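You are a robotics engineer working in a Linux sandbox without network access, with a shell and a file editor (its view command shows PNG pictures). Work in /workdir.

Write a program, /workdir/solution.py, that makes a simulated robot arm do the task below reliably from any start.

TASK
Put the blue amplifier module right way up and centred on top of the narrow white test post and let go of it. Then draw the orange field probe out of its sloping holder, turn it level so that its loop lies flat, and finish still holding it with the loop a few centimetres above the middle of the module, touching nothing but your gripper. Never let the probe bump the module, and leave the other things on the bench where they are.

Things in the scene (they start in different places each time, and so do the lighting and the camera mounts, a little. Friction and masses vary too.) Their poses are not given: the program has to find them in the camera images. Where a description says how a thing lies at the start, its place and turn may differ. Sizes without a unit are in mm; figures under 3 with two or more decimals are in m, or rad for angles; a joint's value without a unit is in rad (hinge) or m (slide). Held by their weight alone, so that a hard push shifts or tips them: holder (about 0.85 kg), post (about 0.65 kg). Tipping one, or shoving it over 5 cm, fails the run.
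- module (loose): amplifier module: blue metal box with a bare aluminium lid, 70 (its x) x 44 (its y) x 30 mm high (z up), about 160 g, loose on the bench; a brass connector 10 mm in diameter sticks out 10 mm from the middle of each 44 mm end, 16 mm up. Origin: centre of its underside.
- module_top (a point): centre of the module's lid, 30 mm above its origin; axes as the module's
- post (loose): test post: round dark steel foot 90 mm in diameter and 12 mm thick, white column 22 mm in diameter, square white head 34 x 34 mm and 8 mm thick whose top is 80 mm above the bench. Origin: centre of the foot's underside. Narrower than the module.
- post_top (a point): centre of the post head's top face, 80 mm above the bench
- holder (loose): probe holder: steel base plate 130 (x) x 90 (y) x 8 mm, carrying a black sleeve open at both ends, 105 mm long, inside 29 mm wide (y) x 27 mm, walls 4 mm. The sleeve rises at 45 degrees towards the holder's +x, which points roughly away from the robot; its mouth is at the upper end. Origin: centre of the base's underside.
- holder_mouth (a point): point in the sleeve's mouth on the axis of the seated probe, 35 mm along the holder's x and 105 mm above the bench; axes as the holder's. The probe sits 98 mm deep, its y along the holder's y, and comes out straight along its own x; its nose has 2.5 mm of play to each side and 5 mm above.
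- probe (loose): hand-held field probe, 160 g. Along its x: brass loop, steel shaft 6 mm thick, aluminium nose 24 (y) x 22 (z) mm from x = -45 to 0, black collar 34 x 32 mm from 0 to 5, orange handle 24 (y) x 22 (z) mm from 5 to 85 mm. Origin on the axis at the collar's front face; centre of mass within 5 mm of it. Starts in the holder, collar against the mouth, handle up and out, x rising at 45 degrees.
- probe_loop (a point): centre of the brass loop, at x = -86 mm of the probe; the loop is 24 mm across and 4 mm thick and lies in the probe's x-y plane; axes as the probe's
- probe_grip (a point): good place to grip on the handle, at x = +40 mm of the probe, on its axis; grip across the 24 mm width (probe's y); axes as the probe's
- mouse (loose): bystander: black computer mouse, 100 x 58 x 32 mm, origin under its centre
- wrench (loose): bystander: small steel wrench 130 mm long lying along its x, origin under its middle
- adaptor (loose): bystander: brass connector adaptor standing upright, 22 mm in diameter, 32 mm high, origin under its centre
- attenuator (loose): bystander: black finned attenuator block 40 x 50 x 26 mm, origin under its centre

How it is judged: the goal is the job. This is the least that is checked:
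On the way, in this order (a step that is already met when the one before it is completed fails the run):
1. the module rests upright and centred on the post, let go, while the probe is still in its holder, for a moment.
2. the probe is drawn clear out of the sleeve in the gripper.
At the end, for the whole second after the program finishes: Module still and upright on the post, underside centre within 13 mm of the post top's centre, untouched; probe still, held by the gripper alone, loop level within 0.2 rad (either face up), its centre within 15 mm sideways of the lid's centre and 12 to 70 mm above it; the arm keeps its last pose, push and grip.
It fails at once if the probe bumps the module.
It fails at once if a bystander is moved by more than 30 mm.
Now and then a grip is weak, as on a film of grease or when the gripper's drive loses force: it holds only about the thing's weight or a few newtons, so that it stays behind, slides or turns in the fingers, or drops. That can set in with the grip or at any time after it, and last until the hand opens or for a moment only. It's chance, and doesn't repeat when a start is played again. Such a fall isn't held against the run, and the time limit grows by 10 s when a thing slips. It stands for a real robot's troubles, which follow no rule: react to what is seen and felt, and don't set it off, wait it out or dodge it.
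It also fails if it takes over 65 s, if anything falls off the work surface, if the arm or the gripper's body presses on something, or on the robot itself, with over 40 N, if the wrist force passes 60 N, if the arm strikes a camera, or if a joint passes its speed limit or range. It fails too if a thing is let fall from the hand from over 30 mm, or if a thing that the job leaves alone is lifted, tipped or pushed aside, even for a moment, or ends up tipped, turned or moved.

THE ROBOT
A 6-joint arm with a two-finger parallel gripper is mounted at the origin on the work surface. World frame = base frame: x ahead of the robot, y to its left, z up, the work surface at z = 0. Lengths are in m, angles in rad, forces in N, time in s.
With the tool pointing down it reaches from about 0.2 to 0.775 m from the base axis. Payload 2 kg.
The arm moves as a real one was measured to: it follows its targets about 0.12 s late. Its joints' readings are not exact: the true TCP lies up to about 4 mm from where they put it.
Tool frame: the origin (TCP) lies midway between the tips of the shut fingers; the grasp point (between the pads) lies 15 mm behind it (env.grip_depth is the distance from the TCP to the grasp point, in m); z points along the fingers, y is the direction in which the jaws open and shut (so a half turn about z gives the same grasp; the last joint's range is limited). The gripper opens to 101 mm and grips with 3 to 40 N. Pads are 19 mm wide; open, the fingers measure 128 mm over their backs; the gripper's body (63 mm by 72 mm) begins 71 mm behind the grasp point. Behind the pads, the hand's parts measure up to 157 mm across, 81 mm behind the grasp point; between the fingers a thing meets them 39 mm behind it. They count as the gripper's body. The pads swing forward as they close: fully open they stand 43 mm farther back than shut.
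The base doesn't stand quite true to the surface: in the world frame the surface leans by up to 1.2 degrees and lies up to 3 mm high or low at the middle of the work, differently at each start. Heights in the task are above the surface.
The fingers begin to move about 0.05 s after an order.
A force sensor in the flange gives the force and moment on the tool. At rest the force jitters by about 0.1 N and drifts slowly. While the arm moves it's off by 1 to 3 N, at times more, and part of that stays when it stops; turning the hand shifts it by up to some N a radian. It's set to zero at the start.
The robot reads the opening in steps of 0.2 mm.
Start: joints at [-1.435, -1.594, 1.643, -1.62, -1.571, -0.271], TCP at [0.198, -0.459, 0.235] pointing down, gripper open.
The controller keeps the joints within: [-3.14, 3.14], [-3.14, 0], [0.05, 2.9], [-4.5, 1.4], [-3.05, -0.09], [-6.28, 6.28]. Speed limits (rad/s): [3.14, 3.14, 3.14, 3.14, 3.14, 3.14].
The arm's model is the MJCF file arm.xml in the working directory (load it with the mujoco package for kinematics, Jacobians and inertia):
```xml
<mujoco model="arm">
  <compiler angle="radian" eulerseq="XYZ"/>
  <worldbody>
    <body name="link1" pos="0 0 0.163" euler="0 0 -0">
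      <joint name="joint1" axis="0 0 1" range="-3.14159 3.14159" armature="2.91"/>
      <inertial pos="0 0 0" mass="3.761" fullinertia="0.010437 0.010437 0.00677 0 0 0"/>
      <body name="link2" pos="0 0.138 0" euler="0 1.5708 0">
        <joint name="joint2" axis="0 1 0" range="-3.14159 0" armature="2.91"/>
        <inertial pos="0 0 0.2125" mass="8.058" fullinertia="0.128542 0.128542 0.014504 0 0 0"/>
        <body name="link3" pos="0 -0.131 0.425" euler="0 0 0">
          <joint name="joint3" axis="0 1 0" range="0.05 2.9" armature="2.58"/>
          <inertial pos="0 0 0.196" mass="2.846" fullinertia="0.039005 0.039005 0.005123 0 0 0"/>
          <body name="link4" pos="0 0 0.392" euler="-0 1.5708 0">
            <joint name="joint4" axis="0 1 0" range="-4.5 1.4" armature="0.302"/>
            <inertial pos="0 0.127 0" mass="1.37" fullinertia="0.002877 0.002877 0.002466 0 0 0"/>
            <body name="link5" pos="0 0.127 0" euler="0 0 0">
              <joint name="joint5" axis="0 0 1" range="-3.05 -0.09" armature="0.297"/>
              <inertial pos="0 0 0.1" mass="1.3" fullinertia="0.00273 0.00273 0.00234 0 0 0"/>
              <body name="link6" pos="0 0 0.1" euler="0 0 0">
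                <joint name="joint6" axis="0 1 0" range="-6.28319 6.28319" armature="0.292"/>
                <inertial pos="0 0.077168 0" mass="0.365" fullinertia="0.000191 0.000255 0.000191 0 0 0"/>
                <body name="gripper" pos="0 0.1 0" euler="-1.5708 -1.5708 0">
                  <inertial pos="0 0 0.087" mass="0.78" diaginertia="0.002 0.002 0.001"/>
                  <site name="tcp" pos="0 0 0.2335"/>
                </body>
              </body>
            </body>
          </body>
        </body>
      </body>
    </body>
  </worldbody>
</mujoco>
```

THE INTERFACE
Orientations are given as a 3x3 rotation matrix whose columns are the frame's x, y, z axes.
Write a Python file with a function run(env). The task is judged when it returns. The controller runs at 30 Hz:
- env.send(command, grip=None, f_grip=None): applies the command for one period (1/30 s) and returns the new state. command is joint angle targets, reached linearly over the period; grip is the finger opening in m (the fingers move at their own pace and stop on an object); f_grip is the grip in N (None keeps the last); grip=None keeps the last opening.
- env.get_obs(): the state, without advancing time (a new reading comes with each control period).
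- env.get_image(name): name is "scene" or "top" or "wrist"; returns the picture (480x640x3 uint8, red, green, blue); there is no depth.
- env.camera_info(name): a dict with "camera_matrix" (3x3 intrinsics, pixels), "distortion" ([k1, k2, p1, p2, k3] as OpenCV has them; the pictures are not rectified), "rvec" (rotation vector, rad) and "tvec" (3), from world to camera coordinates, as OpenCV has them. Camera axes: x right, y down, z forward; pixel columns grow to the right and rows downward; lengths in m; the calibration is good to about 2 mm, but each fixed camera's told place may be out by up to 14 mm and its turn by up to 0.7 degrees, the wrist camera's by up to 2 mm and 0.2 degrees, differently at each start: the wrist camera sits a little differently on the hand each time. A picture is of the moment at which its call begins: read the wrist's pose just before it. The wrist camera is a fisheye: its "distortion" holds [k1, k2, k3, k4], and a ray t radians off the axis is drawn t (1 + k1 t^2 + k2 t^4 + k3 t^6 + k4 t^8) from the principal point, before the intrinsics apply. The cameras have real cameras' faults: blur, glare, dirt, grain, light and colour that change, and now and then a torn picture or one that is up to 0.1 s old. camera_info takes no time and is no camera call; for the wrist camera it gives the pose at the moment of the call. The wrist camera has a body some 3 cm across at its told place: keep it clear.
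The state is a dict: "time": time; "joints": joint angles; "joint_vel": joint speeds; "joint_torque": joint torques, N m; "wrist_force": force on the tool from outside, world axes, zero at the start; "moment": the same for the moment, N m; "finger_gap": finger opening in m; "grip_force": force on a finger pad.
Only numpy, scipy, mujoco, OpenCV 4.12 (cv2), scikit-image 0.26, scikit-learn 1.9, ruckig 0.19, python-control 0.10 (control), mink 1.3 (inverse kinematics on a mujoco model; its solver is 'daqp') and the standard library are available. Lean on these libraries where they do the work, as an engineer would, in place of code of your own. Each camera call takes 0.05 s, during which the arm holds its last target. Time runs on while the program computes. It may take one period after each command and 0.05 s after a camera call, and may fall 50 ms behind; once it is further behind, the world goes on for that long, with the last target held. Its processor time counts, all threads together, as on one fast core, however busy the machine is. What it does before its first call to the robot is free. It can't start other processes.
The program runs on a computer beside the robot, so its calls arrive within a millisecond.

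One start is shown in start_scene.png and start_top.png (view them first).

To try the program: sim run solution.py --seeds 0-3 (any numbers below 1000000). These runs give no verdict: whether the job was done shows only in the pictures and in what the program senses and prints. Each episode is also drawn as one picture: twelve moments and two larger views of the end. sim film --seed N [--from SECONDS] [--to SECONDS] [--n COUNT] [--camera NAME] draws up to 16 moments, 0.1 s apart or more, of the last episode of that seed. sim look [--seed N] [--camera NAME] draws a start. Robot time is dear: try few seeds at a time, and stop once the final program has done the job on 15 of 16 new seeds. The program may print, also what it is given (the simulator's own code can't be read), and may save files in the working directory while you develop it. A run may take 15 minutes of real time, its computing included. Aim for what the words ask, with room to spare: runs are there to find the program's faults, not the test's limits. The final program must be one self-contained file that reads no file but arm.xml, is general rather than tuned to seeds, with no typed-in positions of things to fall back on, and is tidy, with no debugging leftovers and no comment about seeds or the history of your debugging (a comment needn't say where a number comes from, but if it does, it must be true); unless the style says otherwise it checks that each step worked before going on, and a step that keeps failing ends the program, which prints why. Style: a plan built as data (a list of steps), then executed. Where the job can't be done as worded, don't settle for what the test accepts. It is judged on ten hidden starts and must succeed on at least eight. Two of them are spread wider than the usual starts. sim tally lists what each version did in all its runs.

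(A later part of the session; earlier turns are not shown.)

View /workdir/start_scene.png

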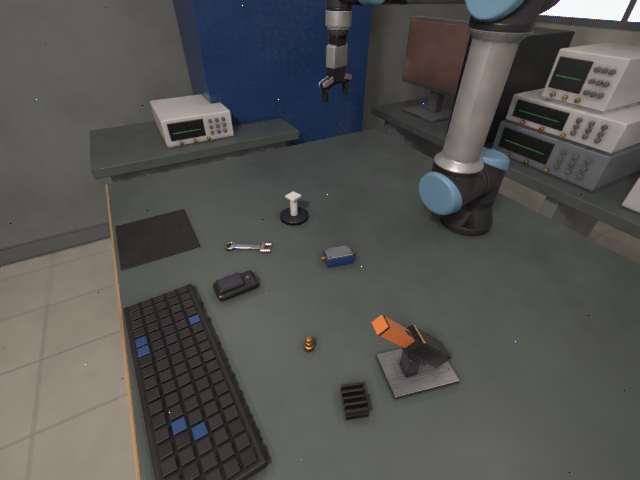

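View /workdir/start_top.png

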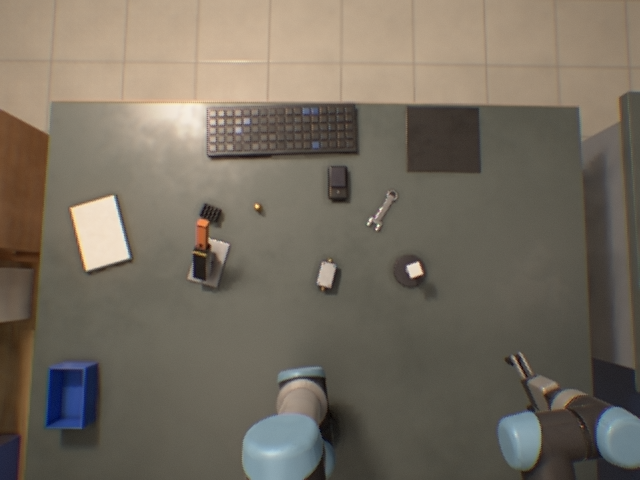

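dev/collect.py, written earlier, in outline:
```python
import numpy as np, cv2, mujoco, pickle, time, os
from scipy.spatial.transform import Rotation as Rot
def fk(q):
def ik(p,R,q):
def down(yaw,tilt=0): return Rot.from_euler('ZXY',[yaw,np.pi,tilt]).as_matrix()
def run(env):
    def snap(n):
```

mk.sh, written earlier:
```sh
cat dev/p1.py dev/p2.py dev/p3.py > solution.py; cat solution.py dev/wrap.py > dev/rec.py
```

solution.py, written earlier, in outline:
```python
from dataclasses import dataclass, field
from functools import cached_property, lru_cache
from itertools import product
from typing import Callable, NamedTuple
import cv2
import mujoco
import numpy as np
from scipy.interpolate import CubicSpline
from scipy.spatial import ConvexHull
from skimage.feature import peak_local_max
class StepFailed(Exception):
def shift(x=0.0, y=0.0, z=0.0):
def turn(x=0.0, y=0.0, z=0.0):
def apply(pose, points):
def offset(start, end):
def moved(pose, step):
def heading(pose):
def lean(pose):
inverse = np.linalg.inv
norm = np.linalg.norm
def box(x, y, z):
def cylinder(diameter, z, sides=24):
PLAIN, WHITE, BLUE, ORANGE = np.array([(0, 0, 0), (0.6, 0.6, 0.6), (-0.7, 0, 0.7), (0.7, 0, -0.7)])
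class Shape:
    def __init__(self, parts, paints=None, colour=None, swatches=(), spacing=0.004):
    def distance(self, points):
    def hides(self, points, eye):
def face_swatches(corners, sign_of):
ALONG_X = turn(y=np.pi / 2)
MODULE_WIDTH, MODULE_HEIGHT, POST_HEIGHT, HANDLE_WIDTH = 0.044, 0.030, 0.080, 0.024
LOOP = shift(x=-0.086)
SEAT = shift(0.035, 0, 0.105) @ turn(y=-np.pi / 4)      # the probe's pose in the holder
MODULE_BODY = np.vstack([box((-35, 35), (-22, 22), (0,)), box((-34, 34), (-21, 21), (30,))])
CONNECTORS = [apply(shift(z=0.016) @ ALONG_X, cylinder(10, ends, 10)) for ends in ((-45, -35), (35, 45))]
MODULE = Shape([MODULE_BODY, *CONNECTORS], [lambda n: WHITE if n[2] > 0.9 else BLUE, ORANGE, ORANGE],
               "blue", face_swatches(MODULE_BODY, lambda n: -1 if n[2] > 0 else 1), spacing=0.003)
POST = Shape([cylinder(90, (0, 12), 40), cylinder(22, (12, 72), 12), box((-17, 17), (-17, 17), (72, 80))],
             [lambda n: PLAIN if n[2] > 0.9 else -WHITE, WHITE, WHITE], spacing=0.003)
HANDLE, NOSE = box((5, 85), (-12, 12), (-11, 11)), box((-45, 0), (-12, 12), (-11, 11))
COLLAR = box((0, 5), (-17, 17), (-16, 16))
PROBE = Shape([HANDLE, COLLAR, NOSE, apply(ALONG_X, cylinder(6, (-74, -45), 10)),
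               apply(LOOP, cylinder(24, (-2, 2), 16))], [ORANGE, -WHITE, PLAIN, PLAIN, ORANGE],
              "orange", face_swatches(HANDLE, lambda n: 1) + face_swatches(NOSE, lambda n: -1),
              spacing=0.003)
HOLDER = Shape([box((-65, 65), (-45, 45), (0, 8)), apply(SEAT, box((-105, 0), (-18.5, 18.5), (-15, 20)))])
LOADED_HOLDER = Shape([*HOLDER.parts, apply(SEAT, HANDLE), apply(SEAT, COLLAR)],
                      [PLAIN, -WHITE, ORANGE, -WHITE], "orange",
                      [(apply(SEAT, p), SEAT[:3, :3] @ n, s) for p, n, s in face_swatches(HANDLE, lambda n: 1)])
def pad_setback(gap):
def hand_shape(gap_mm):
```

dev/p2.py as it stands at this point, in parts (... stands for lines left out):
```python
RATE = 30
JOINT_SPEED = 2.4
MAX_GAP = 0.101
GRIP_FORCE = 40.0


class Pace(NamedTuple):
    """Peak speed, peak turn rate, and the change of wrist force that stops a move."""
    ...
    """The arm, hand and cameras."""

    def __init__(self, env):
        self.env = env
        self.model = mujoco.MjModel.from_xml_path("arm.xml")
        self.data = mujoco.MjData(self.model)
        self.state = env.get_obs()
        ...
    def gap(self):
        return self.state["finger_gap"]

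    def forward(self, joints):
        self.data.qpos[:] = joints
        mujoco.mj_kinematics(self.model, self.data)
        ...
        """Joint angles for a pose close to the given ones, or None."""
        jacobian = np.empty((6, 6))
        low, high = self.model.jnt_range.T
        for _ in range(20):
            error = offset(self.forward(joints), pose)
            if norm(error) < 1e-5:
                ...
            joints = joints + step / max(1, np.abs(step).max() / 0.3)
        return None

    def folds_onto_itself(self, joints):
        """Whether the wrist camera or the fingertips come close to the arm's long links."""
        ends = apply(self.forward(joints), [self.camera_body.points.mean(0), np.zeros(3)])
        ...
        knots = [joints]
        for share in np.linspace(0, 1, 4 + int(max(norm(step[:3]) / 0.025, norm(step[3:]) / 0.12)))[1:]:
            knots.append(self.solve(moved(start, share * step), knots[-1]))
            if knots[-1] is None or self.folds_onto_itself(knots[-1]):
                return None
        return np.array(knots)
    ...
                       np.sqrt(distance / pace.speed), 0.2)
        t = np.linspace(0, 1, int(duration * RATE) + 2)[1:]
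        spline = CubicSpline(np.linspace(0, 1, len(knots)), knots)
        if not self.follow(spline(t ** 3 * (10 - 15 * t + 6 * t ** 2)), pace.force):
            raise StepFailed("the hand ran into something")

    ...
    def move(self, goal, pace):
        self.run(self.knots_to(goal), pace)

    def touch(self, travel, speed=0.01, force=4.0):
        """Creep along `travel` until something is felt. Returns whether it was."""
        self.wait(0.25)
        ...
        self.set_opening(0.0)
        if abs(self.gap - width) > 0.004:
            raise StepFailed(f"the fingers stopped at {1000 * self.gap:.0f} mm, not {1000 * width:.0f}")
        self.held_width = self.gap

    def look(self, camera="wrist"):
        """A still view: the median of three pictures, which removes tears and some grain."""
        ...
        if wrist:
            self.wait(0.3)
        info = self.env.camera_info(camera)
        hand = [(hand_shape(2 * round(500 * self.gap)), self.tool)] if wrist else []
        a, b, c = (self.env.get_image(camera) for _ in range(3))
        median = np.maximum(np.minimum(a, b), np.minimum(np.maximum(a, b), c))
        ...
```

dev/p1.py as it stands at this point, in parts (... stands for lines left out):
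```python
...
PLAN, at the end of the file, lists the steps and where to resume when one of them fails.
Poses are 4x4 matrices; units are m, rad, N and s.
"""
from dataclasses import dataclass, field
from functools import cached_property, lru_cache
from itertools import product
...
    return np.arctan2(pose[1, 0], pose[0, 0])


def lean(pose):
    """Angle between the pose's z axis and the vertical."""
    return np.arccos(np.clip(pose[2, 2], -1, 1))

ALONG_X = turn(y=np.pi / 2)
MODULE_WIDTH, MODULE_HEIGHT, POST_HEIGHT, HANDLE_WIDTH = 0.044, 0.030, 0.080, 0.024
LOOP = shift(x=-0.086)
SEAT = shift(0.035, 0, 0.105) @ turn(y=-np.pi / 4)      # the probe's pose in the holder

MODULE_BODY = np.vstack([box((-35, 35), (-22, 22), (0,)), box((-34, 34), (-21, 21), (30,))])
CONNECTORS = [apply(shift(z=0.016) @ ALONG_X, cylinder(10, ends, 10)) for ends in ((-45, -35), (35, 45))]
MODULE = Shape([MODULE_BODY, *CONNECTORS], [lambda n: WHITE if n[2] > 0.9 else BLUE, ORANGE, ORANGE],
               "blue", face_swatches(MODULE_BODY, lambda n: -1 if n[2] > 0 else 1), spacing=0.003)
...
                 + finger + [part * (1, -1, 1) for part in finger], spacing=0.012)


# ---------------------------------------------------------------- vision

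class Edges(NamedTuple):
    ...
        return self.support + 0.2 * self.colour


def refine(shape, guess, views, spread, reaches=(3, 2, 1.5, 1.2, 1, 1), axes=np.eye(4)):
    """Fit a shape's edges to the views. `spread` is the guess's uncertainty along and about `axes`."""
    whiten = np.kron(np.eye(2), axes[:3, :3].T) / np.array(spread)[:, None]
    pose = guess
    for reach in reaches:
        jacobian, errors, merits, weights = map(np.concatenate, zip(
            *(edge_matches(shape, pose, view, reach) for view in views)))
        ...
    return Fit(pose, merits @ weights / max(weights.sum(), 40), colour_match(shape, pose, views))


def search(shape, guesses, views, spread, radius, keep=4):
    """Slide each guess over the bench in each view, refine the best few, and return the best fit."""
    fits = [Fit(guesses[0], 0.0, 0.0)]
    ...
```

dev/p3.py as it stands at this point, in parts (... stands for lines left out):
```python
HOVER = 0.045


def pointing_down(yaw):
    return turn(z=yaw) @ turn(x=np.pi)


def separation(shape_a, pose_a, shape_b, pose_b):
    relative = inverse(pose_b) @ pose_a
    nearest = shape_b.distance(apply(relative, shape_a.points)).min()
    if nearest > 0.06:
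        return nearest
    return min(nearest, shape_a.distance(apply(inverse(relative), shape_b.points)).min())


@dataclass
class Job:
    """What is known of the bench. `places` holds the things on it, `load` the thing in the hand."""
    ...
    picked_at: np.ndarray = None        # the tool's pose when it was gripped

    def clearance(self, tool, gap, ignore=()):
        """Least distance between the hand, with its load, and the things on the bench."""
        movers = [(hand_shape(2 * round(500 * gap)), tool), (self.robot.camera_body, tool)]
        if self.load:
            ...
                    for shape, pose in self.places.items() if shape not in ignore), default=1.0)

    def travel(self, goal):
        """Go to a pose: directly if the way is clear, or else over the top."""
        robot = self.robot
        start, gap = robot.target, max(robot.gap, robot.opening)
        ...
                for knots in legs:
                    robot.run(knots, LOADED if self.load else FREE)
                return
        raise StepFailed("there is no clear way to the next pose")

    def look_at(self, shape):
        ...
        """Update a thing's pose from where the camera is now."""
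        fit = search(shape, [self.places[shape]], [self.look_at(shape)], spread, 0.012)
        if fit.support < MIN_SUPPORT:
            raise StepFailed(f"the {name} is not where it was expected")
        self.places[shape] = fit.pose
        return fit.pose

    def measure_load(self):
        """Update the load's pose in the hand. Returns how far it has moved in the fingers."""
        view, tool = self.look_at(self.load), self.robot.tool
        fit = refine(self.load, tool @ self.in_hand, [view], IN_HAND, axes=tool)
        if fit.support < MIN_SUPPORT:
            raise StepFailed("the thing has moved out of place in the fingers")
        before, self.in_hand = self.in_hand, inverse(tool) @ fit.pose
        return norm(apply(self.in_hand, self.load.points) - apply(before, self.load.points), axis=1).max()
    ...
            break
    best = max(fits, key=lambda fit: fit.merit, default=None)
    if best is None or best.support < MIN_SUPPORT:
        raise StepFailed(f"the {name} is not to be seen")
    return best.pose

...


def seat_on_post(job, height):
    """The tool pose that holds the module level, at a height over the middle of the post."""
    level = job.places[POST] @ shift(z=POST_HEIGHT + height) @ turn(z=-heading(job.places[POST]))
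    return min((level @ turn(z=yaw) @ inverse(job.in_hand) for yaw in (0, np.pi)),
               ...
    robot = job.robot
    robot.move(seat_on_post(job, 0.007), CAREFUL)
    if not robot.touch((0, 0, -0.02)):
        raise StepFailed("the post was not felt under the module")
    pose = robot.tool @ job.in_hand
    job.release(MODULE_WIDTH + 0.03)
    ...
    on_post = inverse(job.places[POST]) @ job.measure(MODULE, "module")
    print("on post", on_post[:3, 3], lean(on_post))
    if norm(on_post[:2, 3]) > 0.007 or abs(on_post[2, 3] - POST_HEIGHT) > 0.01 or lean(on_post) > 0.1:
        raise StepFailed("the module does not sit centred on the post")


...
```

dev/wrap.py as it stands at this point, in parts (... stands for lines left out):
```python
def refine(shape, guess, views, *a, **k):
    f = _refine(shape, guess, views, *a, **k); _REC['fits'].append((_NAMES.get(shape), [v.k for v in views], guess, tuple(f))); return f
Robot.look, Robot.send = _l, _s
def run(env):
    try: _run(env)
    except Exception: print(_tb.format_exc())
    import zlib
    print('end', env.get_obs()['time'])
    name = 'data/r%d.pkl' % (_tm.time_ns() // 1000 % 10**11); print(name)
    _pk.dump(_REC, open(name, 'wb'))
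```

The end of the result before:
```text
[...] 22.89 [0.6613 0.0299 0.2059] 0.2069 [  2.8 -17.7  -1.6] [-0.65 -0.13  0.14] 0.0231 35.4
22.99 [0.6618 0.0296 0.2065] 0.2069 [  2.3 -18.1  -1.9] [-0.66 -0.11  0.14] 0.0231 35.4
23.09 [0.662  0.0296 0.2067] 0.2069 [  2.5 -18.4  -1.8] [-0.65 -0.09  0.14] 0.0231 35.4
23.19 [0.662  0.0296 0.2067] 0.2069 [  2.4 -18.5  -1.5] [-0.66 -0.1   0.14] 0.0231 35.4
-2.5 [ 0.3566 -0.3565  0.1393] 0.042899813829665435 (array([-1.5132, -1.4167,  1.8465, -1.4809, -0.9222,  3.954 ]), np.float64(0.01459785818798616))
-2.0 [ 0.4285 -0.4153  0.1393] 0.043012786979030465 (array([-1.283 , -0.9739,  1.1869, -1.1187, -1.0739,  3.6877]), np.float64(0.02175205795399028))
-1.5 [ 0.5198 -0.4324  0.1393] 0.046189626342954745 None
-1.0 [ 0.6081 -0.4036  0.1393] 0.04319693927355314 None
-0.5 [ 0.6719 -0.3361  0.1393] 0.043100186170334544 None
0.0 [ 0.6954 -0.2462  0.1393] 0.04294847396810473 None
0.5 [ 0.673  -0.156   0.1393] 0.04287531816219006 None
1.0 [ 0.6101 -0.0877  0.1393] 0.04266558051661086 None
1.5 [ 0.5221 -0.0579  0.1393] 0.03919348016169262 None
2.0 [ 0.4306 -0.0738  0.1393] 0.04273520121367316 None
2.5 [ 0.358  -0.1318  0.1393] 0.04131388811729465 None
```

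```bash
cd /workdir; python - <<'E'
s=open('dev/p2.py').read()
def rep(a,b,new):
    global s
    i=s.index(a); j=s.index(b,i); s=s[:i]+new+s[j:]
s=s.replace('GRIP_FORCE = 40.0\n','GRIP_FORCE = 40.0\nFORCE_SHIFT = 8.0       # N by which the wrist force may shift for each radian that the hand turns\n')
s=s.replace('range(20):','range(40):')
rep('    def folds_onto','    def line','''    def reach(self, pose, near):
        """Elbow-up joint angles for any pose, with the last joint turned close to `near`, or None."""
        bearing = np.arctan2(pose[1, 3], pose[0, 3]) - 0.3
        roll = (bearing - heading(pose) + np.pi) % (2 * np.pi) - np.pi
        joints = self.solve(pose, np.array([bearing, -1.4, 1.6, -1.77, -np.pi / 2, roll]))
        if joints is None or self.is_cramped(joints):
            return None
        rolls = [joints[5] + k * 2 * np.pi for k in (-1, 0, 1)]
        joints[5] = min((r for r in rolls if abs(r) < 5.7), key=lambda r: abs(r - near[5]))
        return joints

    def is_cramped(self, joints):
        """Whether the wrist nears the bench, or the camera or fingertips near the arm's long links."""
        ends = apply(self.forward(joints), [self.camera_body.points.mean(0), np.zeros(3)])
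        links = [self.data.xpos[body] + np.outer(np.linspace(0, length, 9), self.data.xmat[body][2::3])
                 for body, length in ((2, 0.425), (3, 0.392))]
        return norm(ends[:, None] - np.vstack(links), axis=2).min() < 0.10 or self.data.xpos[4:, 2].min() < 0.12

''')
s=s.replace('self.folds_onto_itself','self.is_cramped')
s=s.replace('''        if not self.follow(spline(t ** 3 * (10 - 15 * t + 6 * t ** 2)), pace.force):''','''        points = spline(t ** 3 * (10 - 15 * t + 6 * t ** 2))
        if not self.follow(points, pace.force + FORCE_SHIFT * norm(step[3:])):''')
s=s.replace('speed=0.01, force=4.0','speed=0.01, force=3.0')
s=s.replace('''        self.held_width = self.gap
''','''        if not self.grips_firmly:
            raise StepFailed("the grip is weak")
        self.held_width = self.gap
''')
s=s.replace('''    def forward(self''','''    @property
    def grips_firmly(self):
        return self.state["grip_force"] > GRIP_FORCE / 3

    def forward(self''')
s=s.replace("hand_shape(2 * round(500 * self.gap))","hand_shape(round(1000 * self.gap))")
open('dev/p2.py','w').write(s)

s=open('dev/p1.py').read()
rep('def search(','def spun','''def search(shape, guesses, views, spread, radius, axes=np.eye(4), keep=4):
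    """Slide each guess sideways in each view, refine the best few, and return the best fit."""
    fits = [Fit(guesses[0], 0.0, 0.0)]
    for view in views:
        slid = [match for guess in guesses for match in slide(shape, guess, view, radius, keep)]
        slid.sort(key=lambda match: -match[0])
        fits += [refine(shape, pose, views, spread, axes) for _, pose in slid[:keep]]
    return max(fits, key=lambda fit: fit.merit)


''')
s=s.replace("def refine(shape, guess, views, spread, reaches=(3, 2, 1.5, 1.2, 1, 1), axes=np.eye(4)):","def refine(shape, guess, views, spread, axes):").replace("for reach in reaches:","for reach in (3, 2, 1.5, 1.2, 1, 1):")
s=s[:s.index('def spun')]+'''def spun(place, rest, span, step):
    """Guesses for a thing resting at a place, at headings `step` apart over `span`."""
    return [shift(*place) @ turn(z=yaw) @ rest for yaw in np.arange(0, span, step)]

'''
s=s.replace('''def lean(pose):''','''def pointing_down(yaw):
    return turn(z=yaw) @ turn(x=np.pi)


def about(centre, rotation):
    """A rotation about a point."""
    return shift(*centre) @ rotation @ shift(*np.negative(centre))


def lean(pose):''')
s=s.replace('''# ---------------------------------------------------------------- vision''','''def separation(shape_a, pose_a, shape_b, pose_b):
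    relative = inverse(pose_b) @ pose_a
    nearest = shape_b.distance(apply(relative, shape_a.points)).min()
    if nearest > 0.06:
        return nearest
    return min(nearest, shape_a.distance(apply(inverse(relative), shape_b.points)).min())


# ---------------------------------------------------------------- vision''')
open('dev/p1.py','w').write(s)
E
cat > dev/p3.py <<'E'

# ---------------------------------------------------------------- the state of the job

MIN_SUPPORT = 0.38          # of an outline, to believe that a thing is there
MIN_HELD_SUPPORT = 0.28     # the same for a thing in the hand, which is seen out of focus
CONVINCING = 0.62           # a fit's merit that ends a search
LOW_THINGS = 0.05           # transits stay above this height, and so above the bystanders
HOVER = 0.045               # height of the loop over the lid

# How far a pose may be from its guess: along x, y, z, and about them.
STANDING = (0.02, 0.02, 0.005, 0.012, 0.012, 0.2)
FALLEN = (0.02, 0.02, 0.01, 0.1, 0.1, 0.2)
IN_HAND = (0.008, 0.002, 0.003, 0.01, 0.15, 0.01)


@dataclass
class Job:
    """What is known of the bench, and the moves that depend on it."""
    robot: Robot
    places: dict = field(default_factory=dict)      # shape -> pose, for the things not in the hand
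    clutter: np.ndarray = None                      # on GRID: how busy the bench looks
    load: Shape = None                              # the thing in the hand
    in_hand: np.ndarray = None                      # its pose in the tool frame
    as_gripped: np.ndarray = None                   # the same at the moment of gripping
    picked_at: np.ndarray = None                    # the tool's pose at that moment
    hover_turn: np.ndarray = None                   # the probe's orientation over the module

    def pose_of(self, shape):
        return self.robot.tool @ self.in_hand if shape is self.load else self.places[shape]

    def movers(self, tool, gap):
        hand = [(hand_shape(round(1000 * gap)), tool), (self.robot.camera_body, tool)]
        return hand + [(self.load, tool @ self.in_hand)] if self.load else hand

    def clearance(self, tool, gap, ignore=None):
        """Least distance between the hand, with its load, and the things on the bench."""
        return min((separation(*mover, shape, pose) for mover in self.movers(tool, gap)
                    for shape, pose in self.places.items() if shape is not ignore), default=1.0)

    def room(self, tool):
        """Clearance for a transit, which also keeps above the bystanders."""
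        gap = max(self.robot.gap, self.robot.opening)
        lowest = min(apply(pose, shape.points)[:, 2].min() for shape, pose in self.movers(tool, gap))
        return min(self.clearance(tool, gap), lowest - LOW_THINGS)

    def travel(self, goal):
        """Go to a pose: directly if the way is clear, or else over the top."""
        robot = self.robot
        start = robot.target
        margin = min(0.02, self.room(start) - 0.002, self.room(goal) - 0.002)
        for height in (0.0, max(start[2, 3], goal[2, 3]), 0.24, 0.32):
            rise, drop = (max(0.0, height - pose[2, 3]) for pose in (start, goal))
            up = robot.line(robot.command, shift(z=rise) @ start)
            over = robot.reach(shift(z=drop) @ goal, robot.command)
            down = None if over is None else robot.line(over, goal)
            if up is None or down is None:
                continue
            across = np.linspace(up[-1], over, 4 + int(np.abs(over - up[-1]).max() / 0.06))
            legs = [leg for leg in (up, across, down) if np.abs(leg[-1] - leg[0]).max() > 1e-3]
            if all(self.room(robot.forward(q)) >= margin and not robot.is_cramped(q)
                   for leg in legs for q in leg):
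                for leg in legs:
                    robot.run(leg, LOADED if self.load else FREE)
                return
        raise StepFailed("there is no clear way to the next pose")

    def best_grasp(self, shape, options, gap):
        """Of (tool pose, penalty) options, the reachable one that keeps best clear of the neighbours."""
        rated = []
        for tool, penalty in options:
            approach = [tool @ shift(z=-back) for back in (0, 0.045, 0.09)]
            joints = [self.robot.reach(pose, self.robot.command) for pose in approach]
            if all(q is not None for q in joints):
                clear = min(self.clearance(pose, gap, shape) for pose in approach)
                twist = abs(joints[0][5] - np.pi)
                rated.append((min(clear, 0.02) - penalty - 0.001 * twist, tool))
        if not rated:
            raise StepFailed("no grasp is within reach")
        return max(rated, key=lambda option: option[0])[1]

    def without(self, view, shape):
        """The view, with every other thing marked as able to hide this shape."""
        others = [(other, self.pose_of(other)) for other in [*self.places, self.load]
                  if other is not None and other is not shape]
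        marked = copy(view)
        marked.blockers = view.blockers + others
        return marked

    def measure(self, shape, name, view, spread=STANDING):
        """Update a thing's pose from a close view."""
        fit = search(shape, [self.places[shape]], [self.without(view, shape)], spread, 0.012)
        if fit.support < MIN_SUPPORT:
            raise StepFailed(f"the {name} is not where it was expected")
        self.places[shape] = fit.pose
        return fit.pose

    def measure_load(self, view):
        """Update the load's pose in the hand. Returns how far it has moved in the fingers."""
        tool, pads = self.robot.tool, (0, 0, -self.robot.grip_depth)
        fit = refine(self.load, tool @ self.in_hand, [view], IN_HAND, tool)
        slipped = [shift(z=-sag) @ tool @ about(pads, turn(y=angle)) @ self.in_hand
                   for angle in np.arange(-0.6, 0.61, 0.1) for sag in (0, 0.012)]
        rival = search(self.load, slipped, [view], IN_HAND, 0.008, tool)
        if rival.support > fit.support + 0.08:
            fit = rival
        if fit.support < MIN_HELD_SUPPORT:
            raise StepFailed("the thing has moved out of place in the fingers")
        before, self.in_hand = self.in_hand, inverse(tool) @ fit.pose
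        return norm(apply(self.in_hand, self.load.points) - apply(before, self.load.points), axis=1).max()

    def pick(self, shape, tool, width):
        """Come in along the fingers and grip."""
        self.robot.move(tool @ shift(z=-0.045), LOADED)
        self.robot.move(tool, CAREFUL)
        self.robot.grip(width)
        self.load, self.picked_at = shape, tool
        self.in_hand = self.as_gripped = inverse(tool) @ self.places.pop(shape)

    def release(self, opening):
        """Let go of the load where it is, and back away along the fingers."""
        self.places[self.load] = self.pose_of(self.load)
        self.load = None
        self.robot.set_opening(opening)
        self.robot.move(self.robot.target @ shift(z=-0.06), LOADED)


def module_on_post(job, tolerance=0.007):
    relative = inverse(job.places[POST]) @ job.pose_of(MODULE)
    return (job.load is not MODULE and norm(relative[:2, 3]) < tolerance
            and abs(relative[2, 3] - POST_HEIGHT) < 0.012 and lean(relative) < 0.15)


def loop_in_sleeve(job):
    """How far the loop's centre lies inside the sleeve's mouth, or None if the probe is clear of it."""
    x, y, z = apply(inverse(job.places[HOLDER] @ SEAT) @ job.pose_of(PROBE), LOOP[:3, 3])
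    return -x if -0.11 < x < 0.022 and abs(y) < 0.018 and abs(z) < 0.022 else None


# ---------------------------------------------------------------- steps: finding things

SURVEY_POSES = [shift(0.46, y, 0.35) @ pointing_down(np.pi) for y in (0.16, -0.16)]


def find(shape, name, leads, views):
    """The best fit among leads, which are (guesses, spread) pairs, the likeliest first."""
    best = Fit(None, 0.0, 0.0)
    for guesses, spread in leads:
        best = max(best, search(shape, guesses, views, spread, 0.03), key=lambda fit: fit.merit)
        if best.merit > CONVINCING:
            break
    if best.support < MIN_SUPPORT:
        raise StepFailed(f"the {name} is not to be seen")
    return best.pose


def module_leads(job, views):
    centred = shift(z=-MODULE_HEIGHT / 2)
    for place in likely_places(colour_cue("blue", 0.02), views):
        yield spun(place, np.eye(4), np.pi, 0.13), FALLEN if job.picked_at is not None else STANDING
        if job.picked_at is not None:
            yield spun(job.places[POST][:3, 3], shift(z=POST_HEIGHT), np.pi, 0.13), STANDING
        yield spun(place, shift(z=MODULE_WIDTH / 2) @ turn(x=np.pi / 2) @ centred, 2 * np.pi, 0.13), FALLEN
        yield spun(place, shift(z=MODULE_HEIGHT / 2) @ turn(x=np.pi) @ centred, np.pi, 0.13), FALLEN


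def probe_leads(job, views):
    seat = job.places[HOLDER] @ SEAT
    yield [seat], STANDING
    for place in likely_places(colour_cue("orange", 0.015), views, 2):
        for pitch in (0.06, -0.2, 0.3):
            yield spun(place, shift(-0.045, 0, 0.017 + 0.08 * abs(pitch - 0.06)) @ turn(y=pitch),
                       2 * np.pi, 0.08), FALLEN
    yield [seat @ about((0, 0, -0.008), turn(y=droop)) @ shift(x=out)
           for out in (0.02, 0.05, 0.07) for droop in np.arange(0, 1.0, 0.1)], FALLEN


def survey(job):
    """Find everything from two high wrist views, helped by the fixed cameras."""
    robot, places = job.robot, job.places
    everywhere = [robot.look("top"), robot.look("scene")]
    robot.opening = MAX_GAP
    for pose in SURVEY_POSES:
        job.travel(pose)
        everywhere.append(robot.look())
    views = everywhere[2:]
    if job.clutter is None:
        bright = everywhere[0].plan_view("bright", 0.01)
        job.clutter = np.abs(cv2.GaussianBlur(bright, (0, 0), 1) - cv2.GaussianBlur(bright, (0, 0), 4))

    places[POST] = find(POST, "post", ((spun(place, np.eye(4), np.pi / 2, 0.2), STANDING) for place in (
        [places[POST][:3, 3]] if POST in places else likely_places(post_cue, everywhere))), views)
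    if HOLDER in places:
        places[HOLDER] = find(HOLDER, "holder", [([places[HOLDER]], STANDING)], views)
        places[PROBE] = find(PROBE, "probe", probe_leads(job, everywhere),
                             [job.without(view, PROBE) for view in views])
    else:
        places[HOLDER] = find(LOADED_HOLDER, "holder", (
            (spun(place, shift(x=-0.065), 2 * np.pi, 0.07), STANDING)
            for place in likely_places(colour_cue("orange", 0.135), everywhere)), views)
        places[PROBE] = places[HOLDER] @ SEAT
    places[MODULE] = find(MODULE, "module", module_leads(job, everywhere),
                          [job.without(view, MODULE) for view in views])


def over_post(job):
    return shift(*job.places[POST][:3, 3]) @ shift(z=0.18) @ pointing_down(np.pi)


def measure_post(job):
    job.travel(over_post(job))
    job.measure(POST, "post", job.robot.look())


# ---------------------------------------------------------------- steps: the module

def close_in(job, shape, name, tool, spread):
    """Measure a thing from just short of a grasp. Returns the grasp, corrected."""
    before = job.places[shape]
    job.travel(tool @ shift(z=-0.09))
    after = job.measure(shape, name, job.robot.look(), spread)
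    step = offset(before, after)
    return about(before[:3, 3] + step[:3], turn(z=step[5])) @ shift(*step[:3]) @ tool


def right_module(job):
    """Roll a fallen module lid up by its connectors, a quarter turn at a time."""
    robot, swing, span = job.robot, 0.62, 0.090
    for _ in range(2):
        pose = job.places[MODULE]
        roll = np.arctan2(pose[2, 1], pose[2, 2])
        if abs(roll) < np.pi / 4:
            return
        way = -np.sign(roll)
        robot.opening = MAX_GAP
        axle = shift(*apply(pose, CONNECTOR_AXIS)) @ turn(z=heading(pose)) @ shift(z=0.002)
        reach_in = shift(z=pad_setback(span) + 0.007)
        tool = job.best_grasp(MODULE, [(axle @ turn(x=-way * swing) @ pointing_down(yaw) @ reach_in, 0)
                                       for yaw in (-np.pi / 2, np.pi / 2)], MAX_GAP)
        job.pick(MODULE, close_in(job, MODULE, "module", tool, FALLEN), span)
        rolled = job.pose_of(MODULE) @ about(CONNECTOR_AXIS, turn(x=2 * way * swing))
        robot.move(shift(z=0.025) @ robot.target, CAREFUL)
        robot.move(shift(z=0.02) @ rolled @ inverse(job.in_hand), LOADED)
        robot.touch((0, 0, -0.035), speed=0.015)
        job.release(MAX_GAP)
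        flat = turn(z=heading(pose)) @ turn(x=(round(roll / (np.pi / 2)) + way) * np.pi / 2)
        x, y, _ = apply(job.places[MODULE], CONNECTOR_AXIS)
        height = apply(pose, MODULE_BODY)[:, 2].min() - (apply(flat, MODULE_BODY - CONNECTOR_AXIS))[:, 2].min()
        job.places[MODULE] = shift(x, y, height) @ flat @ shift(*np.negative(CONNECTOR_AXIS))
        job.travel(shift(x, y, 0.16) @ pointing_down(np.pi))
        job.measure(MODULE, "module", robot.look(), FALLEN)


def grasp_module(job):
    gap = job.robot.opening = MODULE_WIDTH + 0.018
    centre, depth = job.places[MODULE] @ shift(z=0.018), shift(z=job.robot.grip_depth)
    tool = job.best_grasp(MODULE, [(centre @ pointing_down(yaw) @ turn(y=tilt) @ depth, 0.01 * abs(tilt))
                                   for yaw in (0, np.pi) for tilt in (0, -0.25, 0.25, -0.5, 0.5)], gap)
    spread = STANDING if lean(centre) < 0.05 else FALLEN
    job.pick(MODULE, close_in(job, MODULE, "module", tool, spread), MODULE_WIDTH)


def lift(job):
    job.robot.move(shift(z=0.015) @ job.robot.target, CAREFUL)
    if job.measure_load(job.robot.look()) > 0.010 or not job.robot.grips_firmly:
        raise StepFailed("the thing did not come up with the hand")
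    job.robot.move(job.robot.target @ shift(z=-0.07), LOADED)


def seat_on_post(job, height):
    """The tool pose that holds the module level, at a height over the middle of the post."""
    level = job.places[POST] @ shift(z=POST_HEIGHT + height) @ turn(z=-heading(job.places[POST]))
    return min((level @ turn(z=yaw) @ inverse(job.in_hand) for yaw in (0, np.pi)),
               key=lambda tool: tool[0, 0])


def carry_module(job):
    job.travel(seat_on_post(job, 0.025))
    job.measure_load(job.robot.look())


def place_module(job):
    robot = job.robot
    robot.move(seat_on_post(job, 0.006), CAREFUL)
    # A weak grip lets the module ride up in the fingers before the post can be felt.
    if not robot.touch((0, 0, -0.02)) and job.measure_load(robot.look()) < 0.004:
        raise StepFailed("the post was not felt under the module")
    job.release(MODULE_WIDTH + 0.03)


def check_module(job):
    job.travel(over_post(job))
    job.measure(MODULE, "module", job.robot.look())
    if not module_on_post(job):
        raise StepFailed("the module does not sit centred on the post")


# ---------------------------------------------------------------- steps: the probe

def grasp_probe(job):
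    """Grip the handle with the fingers slanting towards the loop, and the camera on that side."""
    robot, probe = job.robot, job.places[PROBE]
    gap = robot.opening = HANDLE_WIDTH + 0.026
    depth = shift(z=robot.grip_depth)
    slanted = turn(y=np.pi / 4) @ pointing_down(np.pi) @ depth
    if norm(offset(probe, job.places[HOLDER] @ SEAT)[:3]) < 0.008:
        grasp = SEAT @ shift(x=GRIP_X) @ slanted
        job.travel(job.places[HOLDER] @ grasp @ shift(0.03, 0, -0.085))
        fit = search(LOADED_HOLDER, [job.places[HOLDER]], [robot.look()], STANDING, 0.012)
        if fit.support < MIN_SUPPORT:
            raise StepFailed("the holder is not where it was expected")
        job.places.update({HOLDER: fit.pose, PROBE: fit.pose @ SEAT})
        job.pick(PROBE, fit.pose @ grasp, HANDLE_WIDTH)
        return
    options = [(probe @ shift(x, 0, 0.006) @ turn(y=slant) @ pointing_down(np.pi) @ depth,
                0.01 * (0.7 - slant) + 0.1 * (x - GRIP_X))
               for x in (GRIP_X, 0.05) for slant in (0.7, 0.4, 0.1)]
    job.pick(PROBE, close_in(job, PROBE, "probe", job.best_grasp(PROBE, options, gap), FALLEN), HANDLE_WIDTH)
    if robot.gap < HANDLE_WIDTH - 0.0018:       # the handle's narrow way: the probe lay on its side
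        job.in_hand = job.as_gripped = job.in_hand @ turn(x=np.pi / 2)


def draw_probe(job):
    """Draw the probe along the middle of the sleeve, or lift it if it lies on the bench."""
    robot, seat = job.robot, job.places[HOLDER] @ SEAT
    depth = loop_in_sleeve(job)
    if depth is None:
        lift(job)
        return
    for out in (-LOOP[0, 3] - depth + 0.004, 0.128):
        robot.move(seat @ shift(out, 0, 0.002) @ inverse(job.in_hand), CAREFUL)
    if job.measure_load(robot.look()) > 0.012 or not robot.grips_firmly or loop_in_sleeve(job) is not None:
        raise StepFailed("the probe slipped on its way out of the sleeve")


def hover_pose(job, orientation, back=0.0):
    """The tool pose that holds the loop over the lid, or `back` short of it."""
    lid = apply(job.places[MODULE], (0, 0, MODULE_HEIGHT))
    return shift(*lid) @ shift(z=HOVER) @ orientation @ shift(x=back) @ inverse(job.in_hand @ LOOP)


def carry_probe(job):
    """Level the probe beside the module, on the side that the arm reaches most easily."""
    robot, options = job.robot, []
    for yaw, face in product(np.arange(16) * np.pi / 8, (0, np.pi)):
        orientation = turn(z=yaw) @ turn(x=face)
        tools = [hover_pose(job, orientation, back) for back in (STAND_OFF, 0)]
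        joints = [robot.reach(tool, robot.command) for tool in tools] if tools[0][2, 2] < 0.3 else [None]
        if all(q is not None and q[2] > 0.7 and abs(np.sin(q[4])) > 0.35 for q in joints):
            if min(job.clearance(tool, robot.gap) for tool in tools) > 0.025:
                options.append((norm(joints[0] - robot.command), orientation))
    if not options:
        raise StepFailed("the module cannot be reached with the probe level")
    job.hover_turn = min(options, key=lambda option: option[0])[1]
    job.travel(hover_pose(job, job.hover_turn, STAND_OFF))
    view = robot.look()
    if job.measure_load(view) > 0.010 or not robot.grips_firmly:
        raise StepFailed("the probe is slipping in the fingers")
    job.measure(MODULE, "module", view)


def hover(job):
    """Bring the loop over the lid, and see that it is there and stays still."""
    robot = job.robot
    for _ in range(4):
        robot.move(hover_pose(job, job.hover_turn), CAREFUL)
        view = robot.look()
        slip = job.measure_load(view)
        if slip > 0.010 or not robot.grips_firmly:
            break
        job.measure(MODULE, "module", view)
        loop = inverse(job.places[MODULE] @ shift(z=MODULE_HEIGHT)) @ job.pose_of(PROBE) @ LOOP
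        aside, above, tilt = norm(loop[:2, 3]), loop[2, 3], np.arccos(min(1, abs(loop[2, 2])))
        if slip < 0.003 and aside < 0.005 and abs(above - HOVER) < 0.01 and tilt < 0.08:
            print(f"The loop is {1000 * above:.0f} mm above the lid, {1000 * aside:.1f} mm "
                  f"off its centre and {tilt:.2f} rad off level.")
            return
    raise StepFailed("the probe does not stay put in the fingers")


# ---------------------------------------------------------------- steps: after a failure

def free_spot(job):
    """A tool pose that lays the probe on an empty stretch of bench."""
    robot = job.robot
    cost = ring_mean(job.clutter, 0, 0.14) + 0.01 * norm(GRID - robot.target[:3, 3], axis=2)
    cost[np.abs(norm(GRID, axis=2) - 0.48) > 0.15] = np.inf
    level = turn(x=np.pi / 2) if abs(job.as_gripped[1, 2]) > 0.7 else np.eye(4)
    for i, j in peak_local_max(np.exp(-cost), min_distance=5, num_peaks=12, exclude_border=False):
        x, y, _ = GRID[i, j]
        for yaw in np.arctan2(y, x) + np.array([1, -1]) * np.pi / 2:
            tool = shift(x, y, job.places[HOLDER][2, 3] + 0.018) @ turn(z=yaw) @ level @ inverse(job.as_gripped)
            if robot.reach(tool, robot.command) is not None and job.clearance(tool, robot.gap) > 0.04:
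                return tool
    raise StepFailed("there is no free place to lay the probe")


def set_down(job):
    """Put back whatever is still in the fingers, so that it can be gripped afresh."""
    robot, rest = job.robot, job.picked_at
    if job.load is PROBE and loop_in_sleeve(job) is None and rest[2, 3] > LOW_THINGS:
        robot.move(shift(z=0.03) @ robot.target, CAREFUL)
        rest = job.picked_at = free_spot(job)
    if job.load is PROBE and loop_in_sleeve(job) is not None and loop_in_sleeve(job) > -0.01:
        robot.touch(rest[:3, 3] - robot.target[:3, 3], speed=0.03, force=6)
    else:
        if norm(offset(robot.target, rest)) > 0.03:
            job.travel(shift(z=0.07) @ rest)
            robot.move(shift(z=0.03) @ rest, CAREFUL)
        robot.touch(rest[:3, 3] - robot.target[:3, 3] - (0, 0, 0.003), speed=0.015, force=6)
    job.release(min(robot.gap + 0.025, MAX_GAP))


def free_hand(job):
    robot = job.robot
    if robot.held_width:
        set_down(job)
    else:
        job.load = None
        robot.set_opening(min(max(robot.gap + 0.015, 0.05), MAX_GAP))
    if robot.target[2, 3] < 0.22:
        robot.move(robot.target @ shift(z=-0.04), LOADED)
        robot.move(shift(z=max(0.22 - robot.target[2, 3], 0.0)) @ robot.target, LOADED)
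    job.places.pop(MODULE, None)
    job.places.pop(PROBE, None)


# ---------------------------------------------------------------- the plan

class Step(NamedTuple):
    name: str
    action: Callable
    needed: Callable = lambda job: True


def module_astray(job):
    return not module_on_post(job)


PLAN = [
    Step("free the hand", free_hand, lambda job: job.robot.opening < MAX_GAP or bool(job.places)),
    Step("survey the bench", survey),
    Step("measure the post", measure_post, module_astray),
    Step("turn the module lid up", right_module, lambda job: lean(job.places[MODULE]) > np.pi / 4),
    Step("grasp the module", grasp_module, module_astray),
    Step("lift the module", lift, lambda job: job.load is MODULE),
    Step("carry the module to the post", carry_module, lambda job: job.load is MODULE),
    Step("set the module on the post", place_module, lambda job: job.load is MODULE),
    Step("check the module", check_module),
    Step("grasp the probe", grasp_probe),
    Step("draw the probe out", draw_probe),
    Step("level the probe beside the module", carry_probe),
    Step("hold the loop over the module", hover),
]
MAX_FAILURES = 3


def run(env):
    """Work through the plan. After a failure start it again, skipping what is already done."""
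    job, failures = Job(Robot(env)), Counter()
    while True:
        try:
            for step in PLAN:
                if step.needed(job):
                    step.action(job)
            print("Done.")
            return
        except StepFailed as reason:
            failures[step.name] += 1
            print(f"{job.robot.state['time']:.1f} s: could not {step.name}: {reason}.")
            if failures[step.name] == MAX_FAILURES:
                print(f"Giving up: that step has failed {MAX_FAILURES} times.")
                return
E
python - <<'E'
s=open('dev/p1.py').read()
s=s.replace("from dataclasses","from collections import Counter\nfrom copy import copy\nfrom dataclasses")
s=s.replace("CONNECTORS = [apply(shift(z=0.016) @ ALONG_X, cylinder(10, ends, 10)) for ends in ((-45, -35), (35, 45))]","CONNECTORS = [apply(ALONG_X, cylinder(10, ends, 10)) + CONNECTOR_AXIS for ends in ((-45, -35), (35, 45))]")
s=s.replace("LOOP = shift(x=-0.086)\n","CONNECTOR_AXIS = np.array([0, 0, 0.016])\nLOOP = shift(x=-0.086)\n")
open('dev/p1.py','w').write(s)
s=open('dev/p2.py').read()
s=s.replace("self.env = env\n","self.env, self.grip_depth = env, env.grip_depth\n")
open('dev/p2.py','w').write(s)
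s=open('dev/p3.py').read()
s=s.replace("over the lid\n\n# How","over the lid\nSTAND_OFF = 0.075           # the probe is levelled this far short of the module\nGRIP_X = 0.034              # where along the probe its handle is gripped\n\n# How")
open('dev/p3.py','w').write(s)
s=open('dev/wrap.py').read()
s=s.replace("def run(env):",'''def _w(st):
    def a(job):
        _REC.setdefault('steps', []).append((job.robot.state['time'], st.name)); st.action(job)
    return st._replace(action=a)
PLAN = [_w(s) for s in PLAN]
_ml = Job.measure_load
def _m(self, view):
    r = _ml(self, view); _REC.setdefault('slips', []).append(round(1000 * float(r), 1)); return r
Job.measure_load = _m
def run(env):''').replace("    import zlib\n","    print('steps', [round(t, 1) for t, n in _REC['steps']], 'in-hand', _REC.get('slips'))\n")
open('dev/wrap.py','w').write(s)
E
sh dev/mk.sh
cat > dev/kin.py <<'E'
"""Kinematics-only check of the planner on random layouts (perception replaced by the truth)."""
import sys,pickle,time; sys.path.insert(0,'.'); sys.path.insert(0,'dev')
import solution as S; from solution import *
np.set_printoptions(precision=3,suppress=True,linewidth=200)
CAM=np.eye(4); CAM[:3,:3]=[[0,-.9166,-.3999],[1,0,0],[0,-.3999,.9166]]; CAM[:3,3]=[.0916,.017,-.1752]
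from collect import fk
class Env:
    grip_depth=.015
    def __init__(s): s.q=np.array([-1.435,-1.594,1.643,-1.62,-1.571,-0.271]); s.t=0; s.g=.101; s.v=0
    def get_obs(s): return dict(time=s.t,joints=s.q,finger_gap=s.g,wrist_force=np.zeros(3),grip_force=40)
    def send(s,q,grip=None,f_grip=None): s.v=max(s.v,np.abs(q-s.q).max()*30); s.q=q; s.t+=1/30; s.g=grip if grip>0 else s.w; return s.get_obs()
    def camera_info(s,n):
        p,R=fk(s.q); T=np.eye(4); T[:3,:3]=R; T[:3,3]=p; C=inverse(T@CAM); return dict(rvec=cv2.Rodrigues(C[:3,:3])[0].ravel(),tvec=C[:3,3])
Robot.look=lambda s,c='wrist':s.wait(.45)
def touch(s,travel,speed=.01,force=3): s.move(shift(*(np.array(travel)*.3))@s.target,CAREFUL); return True
Robot.touch=touch
_g=Robot.grip
def grip(s,w): s.env.w=w-(.003 if w<.03 and SIDE else .001); _g(s,w)
Robot.grip=grip
Job.measure=lambda j,sh,*a:j.places[sh]; Job.measure_load=lambda j,v:0
S.search=lambda sh,g,*a:Fit(g[0],1,1)
mode=sys.argv[1]; rng=np.random.default_rng(1); U=rng.uniform; bad=0; T=[]; SIDE=mode=='side'
S.print=lambda *a:None
for n in range(int(sys.argv[2])):
    while True:
        P={POST:shift(U(.32,.6),U(-.4,-.08)),HOLDER:shift(U(.3,.58),U(.06,.38))@turn(z=U(-.85,.85)),MODULE:shift(U(.33,.63),U(-.22,.12))@turn(z=U(-3.2,3.2))}
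        P[PROBE]=P[HOLDER]@SEAT
        if mode in('bench','side'): P[PROBE]=shift(U(.38,.68),U(-.25,.3),.017)@turn(z=U(-3.2,3.2))
        if mode=='roll': P[MODULE]=P[MODULE]@[shift(z=.022)@turn(x=np.pi/2),shift(z=.015)@turn(x=np.pi)][n%2]@shift(z=-.015)
        L=list(P.items())
        if all(separation(*L[a],*L[b])>.03 for a,b in ((0,1),(0,2),(1,2),(2,3),(0,3))) and (mode not in('bench','side') or separation(*L[1],*L[3])>.03): break
    env=Env(); job=Job(Robot(env)); 
    for p in SURVEY_POSES: job.travel(p)
    job.places=dict(P); job.clutter=np.zeros(GRID.shape[:2],np.float32)+rng.random(GRID.shape[:2]).astype(np.float32)*.01; c=None; t0=time.process_time()
    try:
        for st in PLAN[2:]:
            if st.needed(job):
                st.action(job)
                if st.name=='grasp the module': c=job.clearance(job.robot.target,.062)
        T.append(env.t)
        if mode=='down': st=Step('down',None); free_hand(job); job.travel(SURVEY_POSES[0])
        if c<.008 or env.v>2.8: print(n,'clear',c,env.v)
    except StepFailed as e: bad+=1; print(n,st.name,e,[(p[:2,3],round(heading(p),2)) for p in P.values()])
print(mode,'bad',bad,'time',np.mean(T),np.max(T),'cpu',time.process_time()-t0)
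E
export OMP_NUM_THREADS=1 OPENBLAS_NUM_THREADS=1; for m in down bench side roll; do python dev/kin.py $m 60 > k_$m.txt 2>&1 & done; wait; tail -n 25 k_*.txt
```

```text
==> k_bench.txt <==
10 level the probe beside the module there is no clear way to the next pose [(array([ 0.332, -0.261]), np.float64(0.0)), (array([0.387, 0.207]), np.float64(-0.19)), (array([0.426, 0.004]), np.float64(-0.3)), (array([ 0.591, -0.143]), np.float64(1.44))]
58 level the probe beside the module there is no clear way to the next pose [(array([ 0.386, -0.397]), np.float64(0.0)), (array([0.312, 0.267]), np.float64(-0.12)), (array([ 0.362, -0.135]), np.float64(-0.18)), (array([ 0.524, -0.164]), np.float64(0.95))]
bench bad 2 time 24.224712643678526 28.26666666666723 cpu 0.8098954169999999

==> k_down.txt <==
36 down there is no free place to lay the probe [(array([ 0.416, -0.331]), np.float64(0.0)), (array([0.351, 0.356]), np.float64(0.37)), (array([0.46 , 0.111]), np.float64(-1.18)), (array([0.384, 0.368]), np.float64(0.37))]
37 down there is no free place to lay the probe [(array([ 0.365, -0.377]), np.float64(0.0)), (array([0.549, 0.366]), np.float64(-0.34)), (array([0.403, 0.109]), np.float64(-1.29)), (array([0.582, 0.354]), np.float64(-0.34))]
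38 down there is no free place to lay the probe [(array([ 0.434, -0.176]), np.float64(0.0)), (array([0.481, 0.358]), np.float64(0.37)), (array([0.384, 0.044]), np.float64(-1.27)), (array([0.514, 0.37 ]), np.float64(0.37))]
39 down there is no free place to lay the probe [(array([ 0.527, -0.268]), np.float64(0.0)), (array([0.459, 0.248]), np.float64(-0.55)), (array([0.569, 0.106]), np.float64(1.93)), (array([0.489, 0.229]), np.float64(-0.55))]
40 down there is no free place to lay the probe [(array([ 0.392, -0.343]), np.float64(0.0)), (array([0.402, 0.169]), np.float64(0.07)), (array([ 0.527, -0.14 ]), np.float64(-0.19)), (array([0.437, 0.171]), np.float64(0.07))]
41 down there is no free place to lay the probe [(array([ 0.365, -0.148]), np.float64(0.0)), (array([0.356, 0.349]), np.float64(0.65)), (array([ 0.555, -0.196]), np.float64(1.14)), (array([0.384, 0.37 ]), np.float64(0.65))]
42 down there is no free place to lay the probe [(array([ 0.515, -0.24 ]), np.float64(0.0)), (array([0.348, 0.203]), np.float64(-0.01)), (array([0.336, 0.008]), np.float64(-2.67)), (array([0.383, 0.202]), np.float64(-0.01))]
43 down there is no free place to lay the probe [(array([ 0.488, -0.309]), np.float64(0.0)), (array([0.521, 0.343]), np.float64(0.14)), (array([ 0.378, -0.116]), np.float64(-2.84)), (array([0.556, 0.348]), np.float64(0.14))]
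44 down there is no free place to lay the probe [(array([ 0.378, -0.161]), np.float64(0.0)), (array([0.534, 0.342]), np.float64(-0.54)), (array([ 0.579, -0.149]), np.float64(-0.48)), (array([0.564, 0.324]), np.float64(-0.54))]
45 down there is no free place to lay the probe [(array([ 0.499, -0.312]), np.float64(0.0)), (array([0.302, 0.114]), np.float64(-0.16)), (array([ 0.595, -0.114]), np.float64(1.8)), (array([0.336, 0.108]), np.float64(-0.16))]
46 down there is no free place to lay the probe [(array([ 0.578, -0.396]), np.float64(0.0)), (array([0.401, 0.07 ]), np.float64(0.45)), (array([ 0.561, -0.108]), np.float64(0.66)), (array([0.433, 0.085]), np.float64(0.45))]
47 down there is no free place to lay the probe [(array([ 0.53 , -0.341]), np.float64(0.0)), (array([0.394, 0.359]), np.float64(0.41)), (array([ 0.458, -0.094]), np.float64(1.16)), (array([0.427, 0.373]), np.float64(0.41))]
48 level the probe beside the module there is no clear way to the next pose [(array([ 0.462, -0.099]), np.float64(0.0)), (array([0.491, 0.24 ]), np.float64(0.51)), (array([0.571, 0.047]), np.float64(-2.18)), (array([0.522, 0.257]), np.float64(0.51))]
49 down there is no free place to lay the probe [(array([ 0.359, -0.159]), np.float64(0.0)), (array([0.361, 0.305]), np.float64(0.65)), (array([0.399, 0.092]), np.float64(-3.03)), (array([0.389, 0.326]), np.float64(0.65))]
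50 down there is no free place to lay the probe [(array([ 0.388, -0.178]), np.float64(0.0)), (array([0.457, 0.094]), np.float64(-0.74)), (array([ 0.402, -0.067]), np.float64(0.08)), (array([0.483, 0.07 ]), np.float64(-0.74))]
51 down there is no free place to lay the probe [(array([ 0.379, -0.22 ]), np.float64(0.0)), (array([0.363, 0.345]), np.float64(0.38)), (array([0.502, 0.012]), np.float64(1.7)), (array([0.396, 0.358]), np.float64(0.38))]
52 down there is no free place to lay the probe [(array([ 0.355, -0.192]), np.float64(0.0)), (array([0.398, 0.184]), np.float64(0.82)), (array([ 0.625, -0.214]), np.float64(-1.81)), (array([0.422, 0.21 ]), np.float64(0.82))]
53 down there is no free place to lay the probe [(array([ 0.597, -0.296]), np.float64(0.0)), (array([0.54 , 0.303]), np.float64(-0.63)), (array([0.451, 0.035]), np.float64(0.02)), (array([0.569, 0.282]), np.float64(-0.63))]
54 down there is no free place to lay the probe [(array([ 0.593, -0.157]), np.float64(0.0)), (array([0.481, 0.167]), np.float64(0.8)), (array([ 0.361, -0.04 ]), np.float64(2.9)), (array([0.505, 0.192]), np.float64(0.8))]
55 down there is no free place to lay the probe [(array([ 0.432, -0.33 ]), np.float64(0.0)), (array([0.453, 0.234]), np.float64(0.68)), (array([ 0.428, -0.046]), np.float64(-2.96)), (array([0.48 , 0.256]), np.float64(0.68))]
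56 down there is no free place to lay the probe [(array([ 0.325, -0.194]), np.float64(0.0)), (array([0.555, 0.166]), np.float64(-0.31)), (array([ 0.547, -0.216]), np.float64(-2.58)), (array([0.589, 0.155]), np.float64(-0.31))]
57 down there is no free place to lay the probe [(array([ 0.485, -0.18 ]), np.float64(0.0)), (array([0.382, 0.373]), np.float64(0.18)), (array([0.565, 0.012]), np.float64(0.79)), (array([0.416, 0.379]), np.float64(0.18))]
58 down there is no free place to lay the probe [(array([ 0.501, -0.142]), np.float64(0.0)), (array([0.435, 0.139]), np.float64(0.4)), (array([ 0.504, -0.027]), np.float64(3.11)), (array([0.467, 0.153]), np.float64(0.4))]
59 down there is no free place to lay the probe [(array([ 0.588, -0.382]), np.float64(0.0)), (array([0.357, 0.286]), np.float64(-0.49)), (array([0.456, 0.066]), np.float64(2.61)), (array([0.387, 0.27 ]), np.float64(-0.49))]
down bad 60 time 26.55804597701198 30.13333333333399 cpu 0.7314001169999997

==> k_roll.txt <==
19 level the probe beside the module there is no clear way to the next pose [(array([ 0.49 , -0.123]), np.float64(0.0)), (array([0.505, 0.325]), np.float64(0.37)), (array([ 0.5  , -0.003]), np.float64(-0.06)), (array([0.537, 0.338]), np.float64(0.37))]
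37 turn the module lid up no grasp is within reach [(array([ 0.365, -0.377]), np.float64(0.0)), (array([0.549, 0.366]), np.float64(-0.34)), (array([0.403, 0.109]), np.float64(-1.29)), (array([0.582, 0.354]), np.float64(-0.34))]
38 turn the module lid up no grasp is within reach [(array([ 0.434, -0.176]), np.float64(0.0)), (array([0.481, 0.358]), np.float64(0.37)), (array([0.398, 0.049]), np.float64(-1.27)), (array([0.514, 0.37 ]), np.float64(0.37))]
48 level the probe beside the module there is no clear way to the next pose [(array([ 0.462, -0.099]), np.float64(0.0)), (array([0.491, 0.24 ]), np.float64(0.51)), (array([0.583, 0.039]), np.float64(-2.18)), (array([0.522, 0.257]), np.float64(0.51))]
roll bad 4 time 39.70297619047649 46.93333333333323 cpu 0.9456703260000054

==> k_side.txt <==
1 level the probe beside the module there is no clear way to the next pose [(array([ 0.354, -0.385]), np.float64(0.0)), (array([0.551, 0.096]), np.float64(-0.19)), (array([ 0.426, -0.022]), np.float64(-1.74)), (array([0.414, 0.251]), np.float64(2.04))]
9 level the probe beside the module there is no clear way to the next pose [(array([ 0.392, -0.37 ]), np.float64(0.0)), (array([0.426, 0.354]), np.float64(-0.26)), (array([0.498, 0.045]), np.float64(2.53)), (array([0.482, 0.142]), np.float64(0.11))]
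27 level the probe beside the module there is no clear way to the next pose [(array([ 0.569, -0.338]), np.float64(0.0)), (array([0.331, 0.249]), np.float64(0.64)), (array([ 0.359, -0.009]), np.float64(-1.54)), (array([ 0.457, -0.062]), np.float64(1.76))]
29 level the probe beside the module there is no clear way to the next pose [(array([ 0.432, -0.131]), np.float64(0.0)), (array([0.366, 0.343]), np.float64(0.23)), (array([ 0.561, -0.148]), np.float64(1.16)), (array([ 0.543, -0.245]), np.float64(-0.39))]
31 level the probe beside the module there is no clear way to the next pose [(array([ 0.347, -0.313]), np.float64(0.0)), (array([0.511, 0.352]), np.float64(0.77)), (array([ 0.548, -0.217]), np.float64(0.16)), (array([0.623, 0.284]), np.float64(-2.64))]
37 level the probe beside the module there is no clear way to the next pose [(array([ 0.458, -0.227]), np.float64(0.0)), (array([0.52 , 0.267]), np.float64(-0.59)), (array([ 0.508, -0.046]), np.float64(2.14)), (array([ 0.605, -0.095]), np.float64(0.55))]
49 level the probe beside the module there is no clear way to the next pose [(array([ 0.544, -0.224]), np.float64(0.0)), (array([0.303, 0.217]), np.float64(-0.38)), (array([ 0.344, -0.091]), np.float64(-3.14)), (array([ 0.461, -0.088]), np.float64(1.41))]
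50 level the probe beside the module there is no clear way to the next pose [(array([ 0.419, -0.35 ]), np.float64(0.0)), (array([0.436, 0.336]), np.float64(-0.09)), (array([ 0.462, -0.007]), np.float64(-0.28)), (array([ 0.529, -0.218]), np.float64(2.37))]
55 level the probe beside the module there is no clear way to the next pose [(array([ 0.464, -0.24 ]), np.float64(0.0)), (array([0.456, 0.243]), np.float64(-0.66)), (array([ 0.628, -0.181]), np.float64(0.1)), (array([0.601, 0.065]), np.float64(-0.73))]
58 level the probe beside the module there is no clear way to the next pose [(array([ 0.386, -0.397]), np.float64(0.0)), (array([0.312, 0.267]), np.float64(-0.12)), (array([ 0.362, -0.135]), np.float64(-0.18)), (array([ 0.524, -0.164]), np.float64(0.95))]
side bad 10 time 26.07666666666712 28.900000000000595 cpu 0.977827438999995
```

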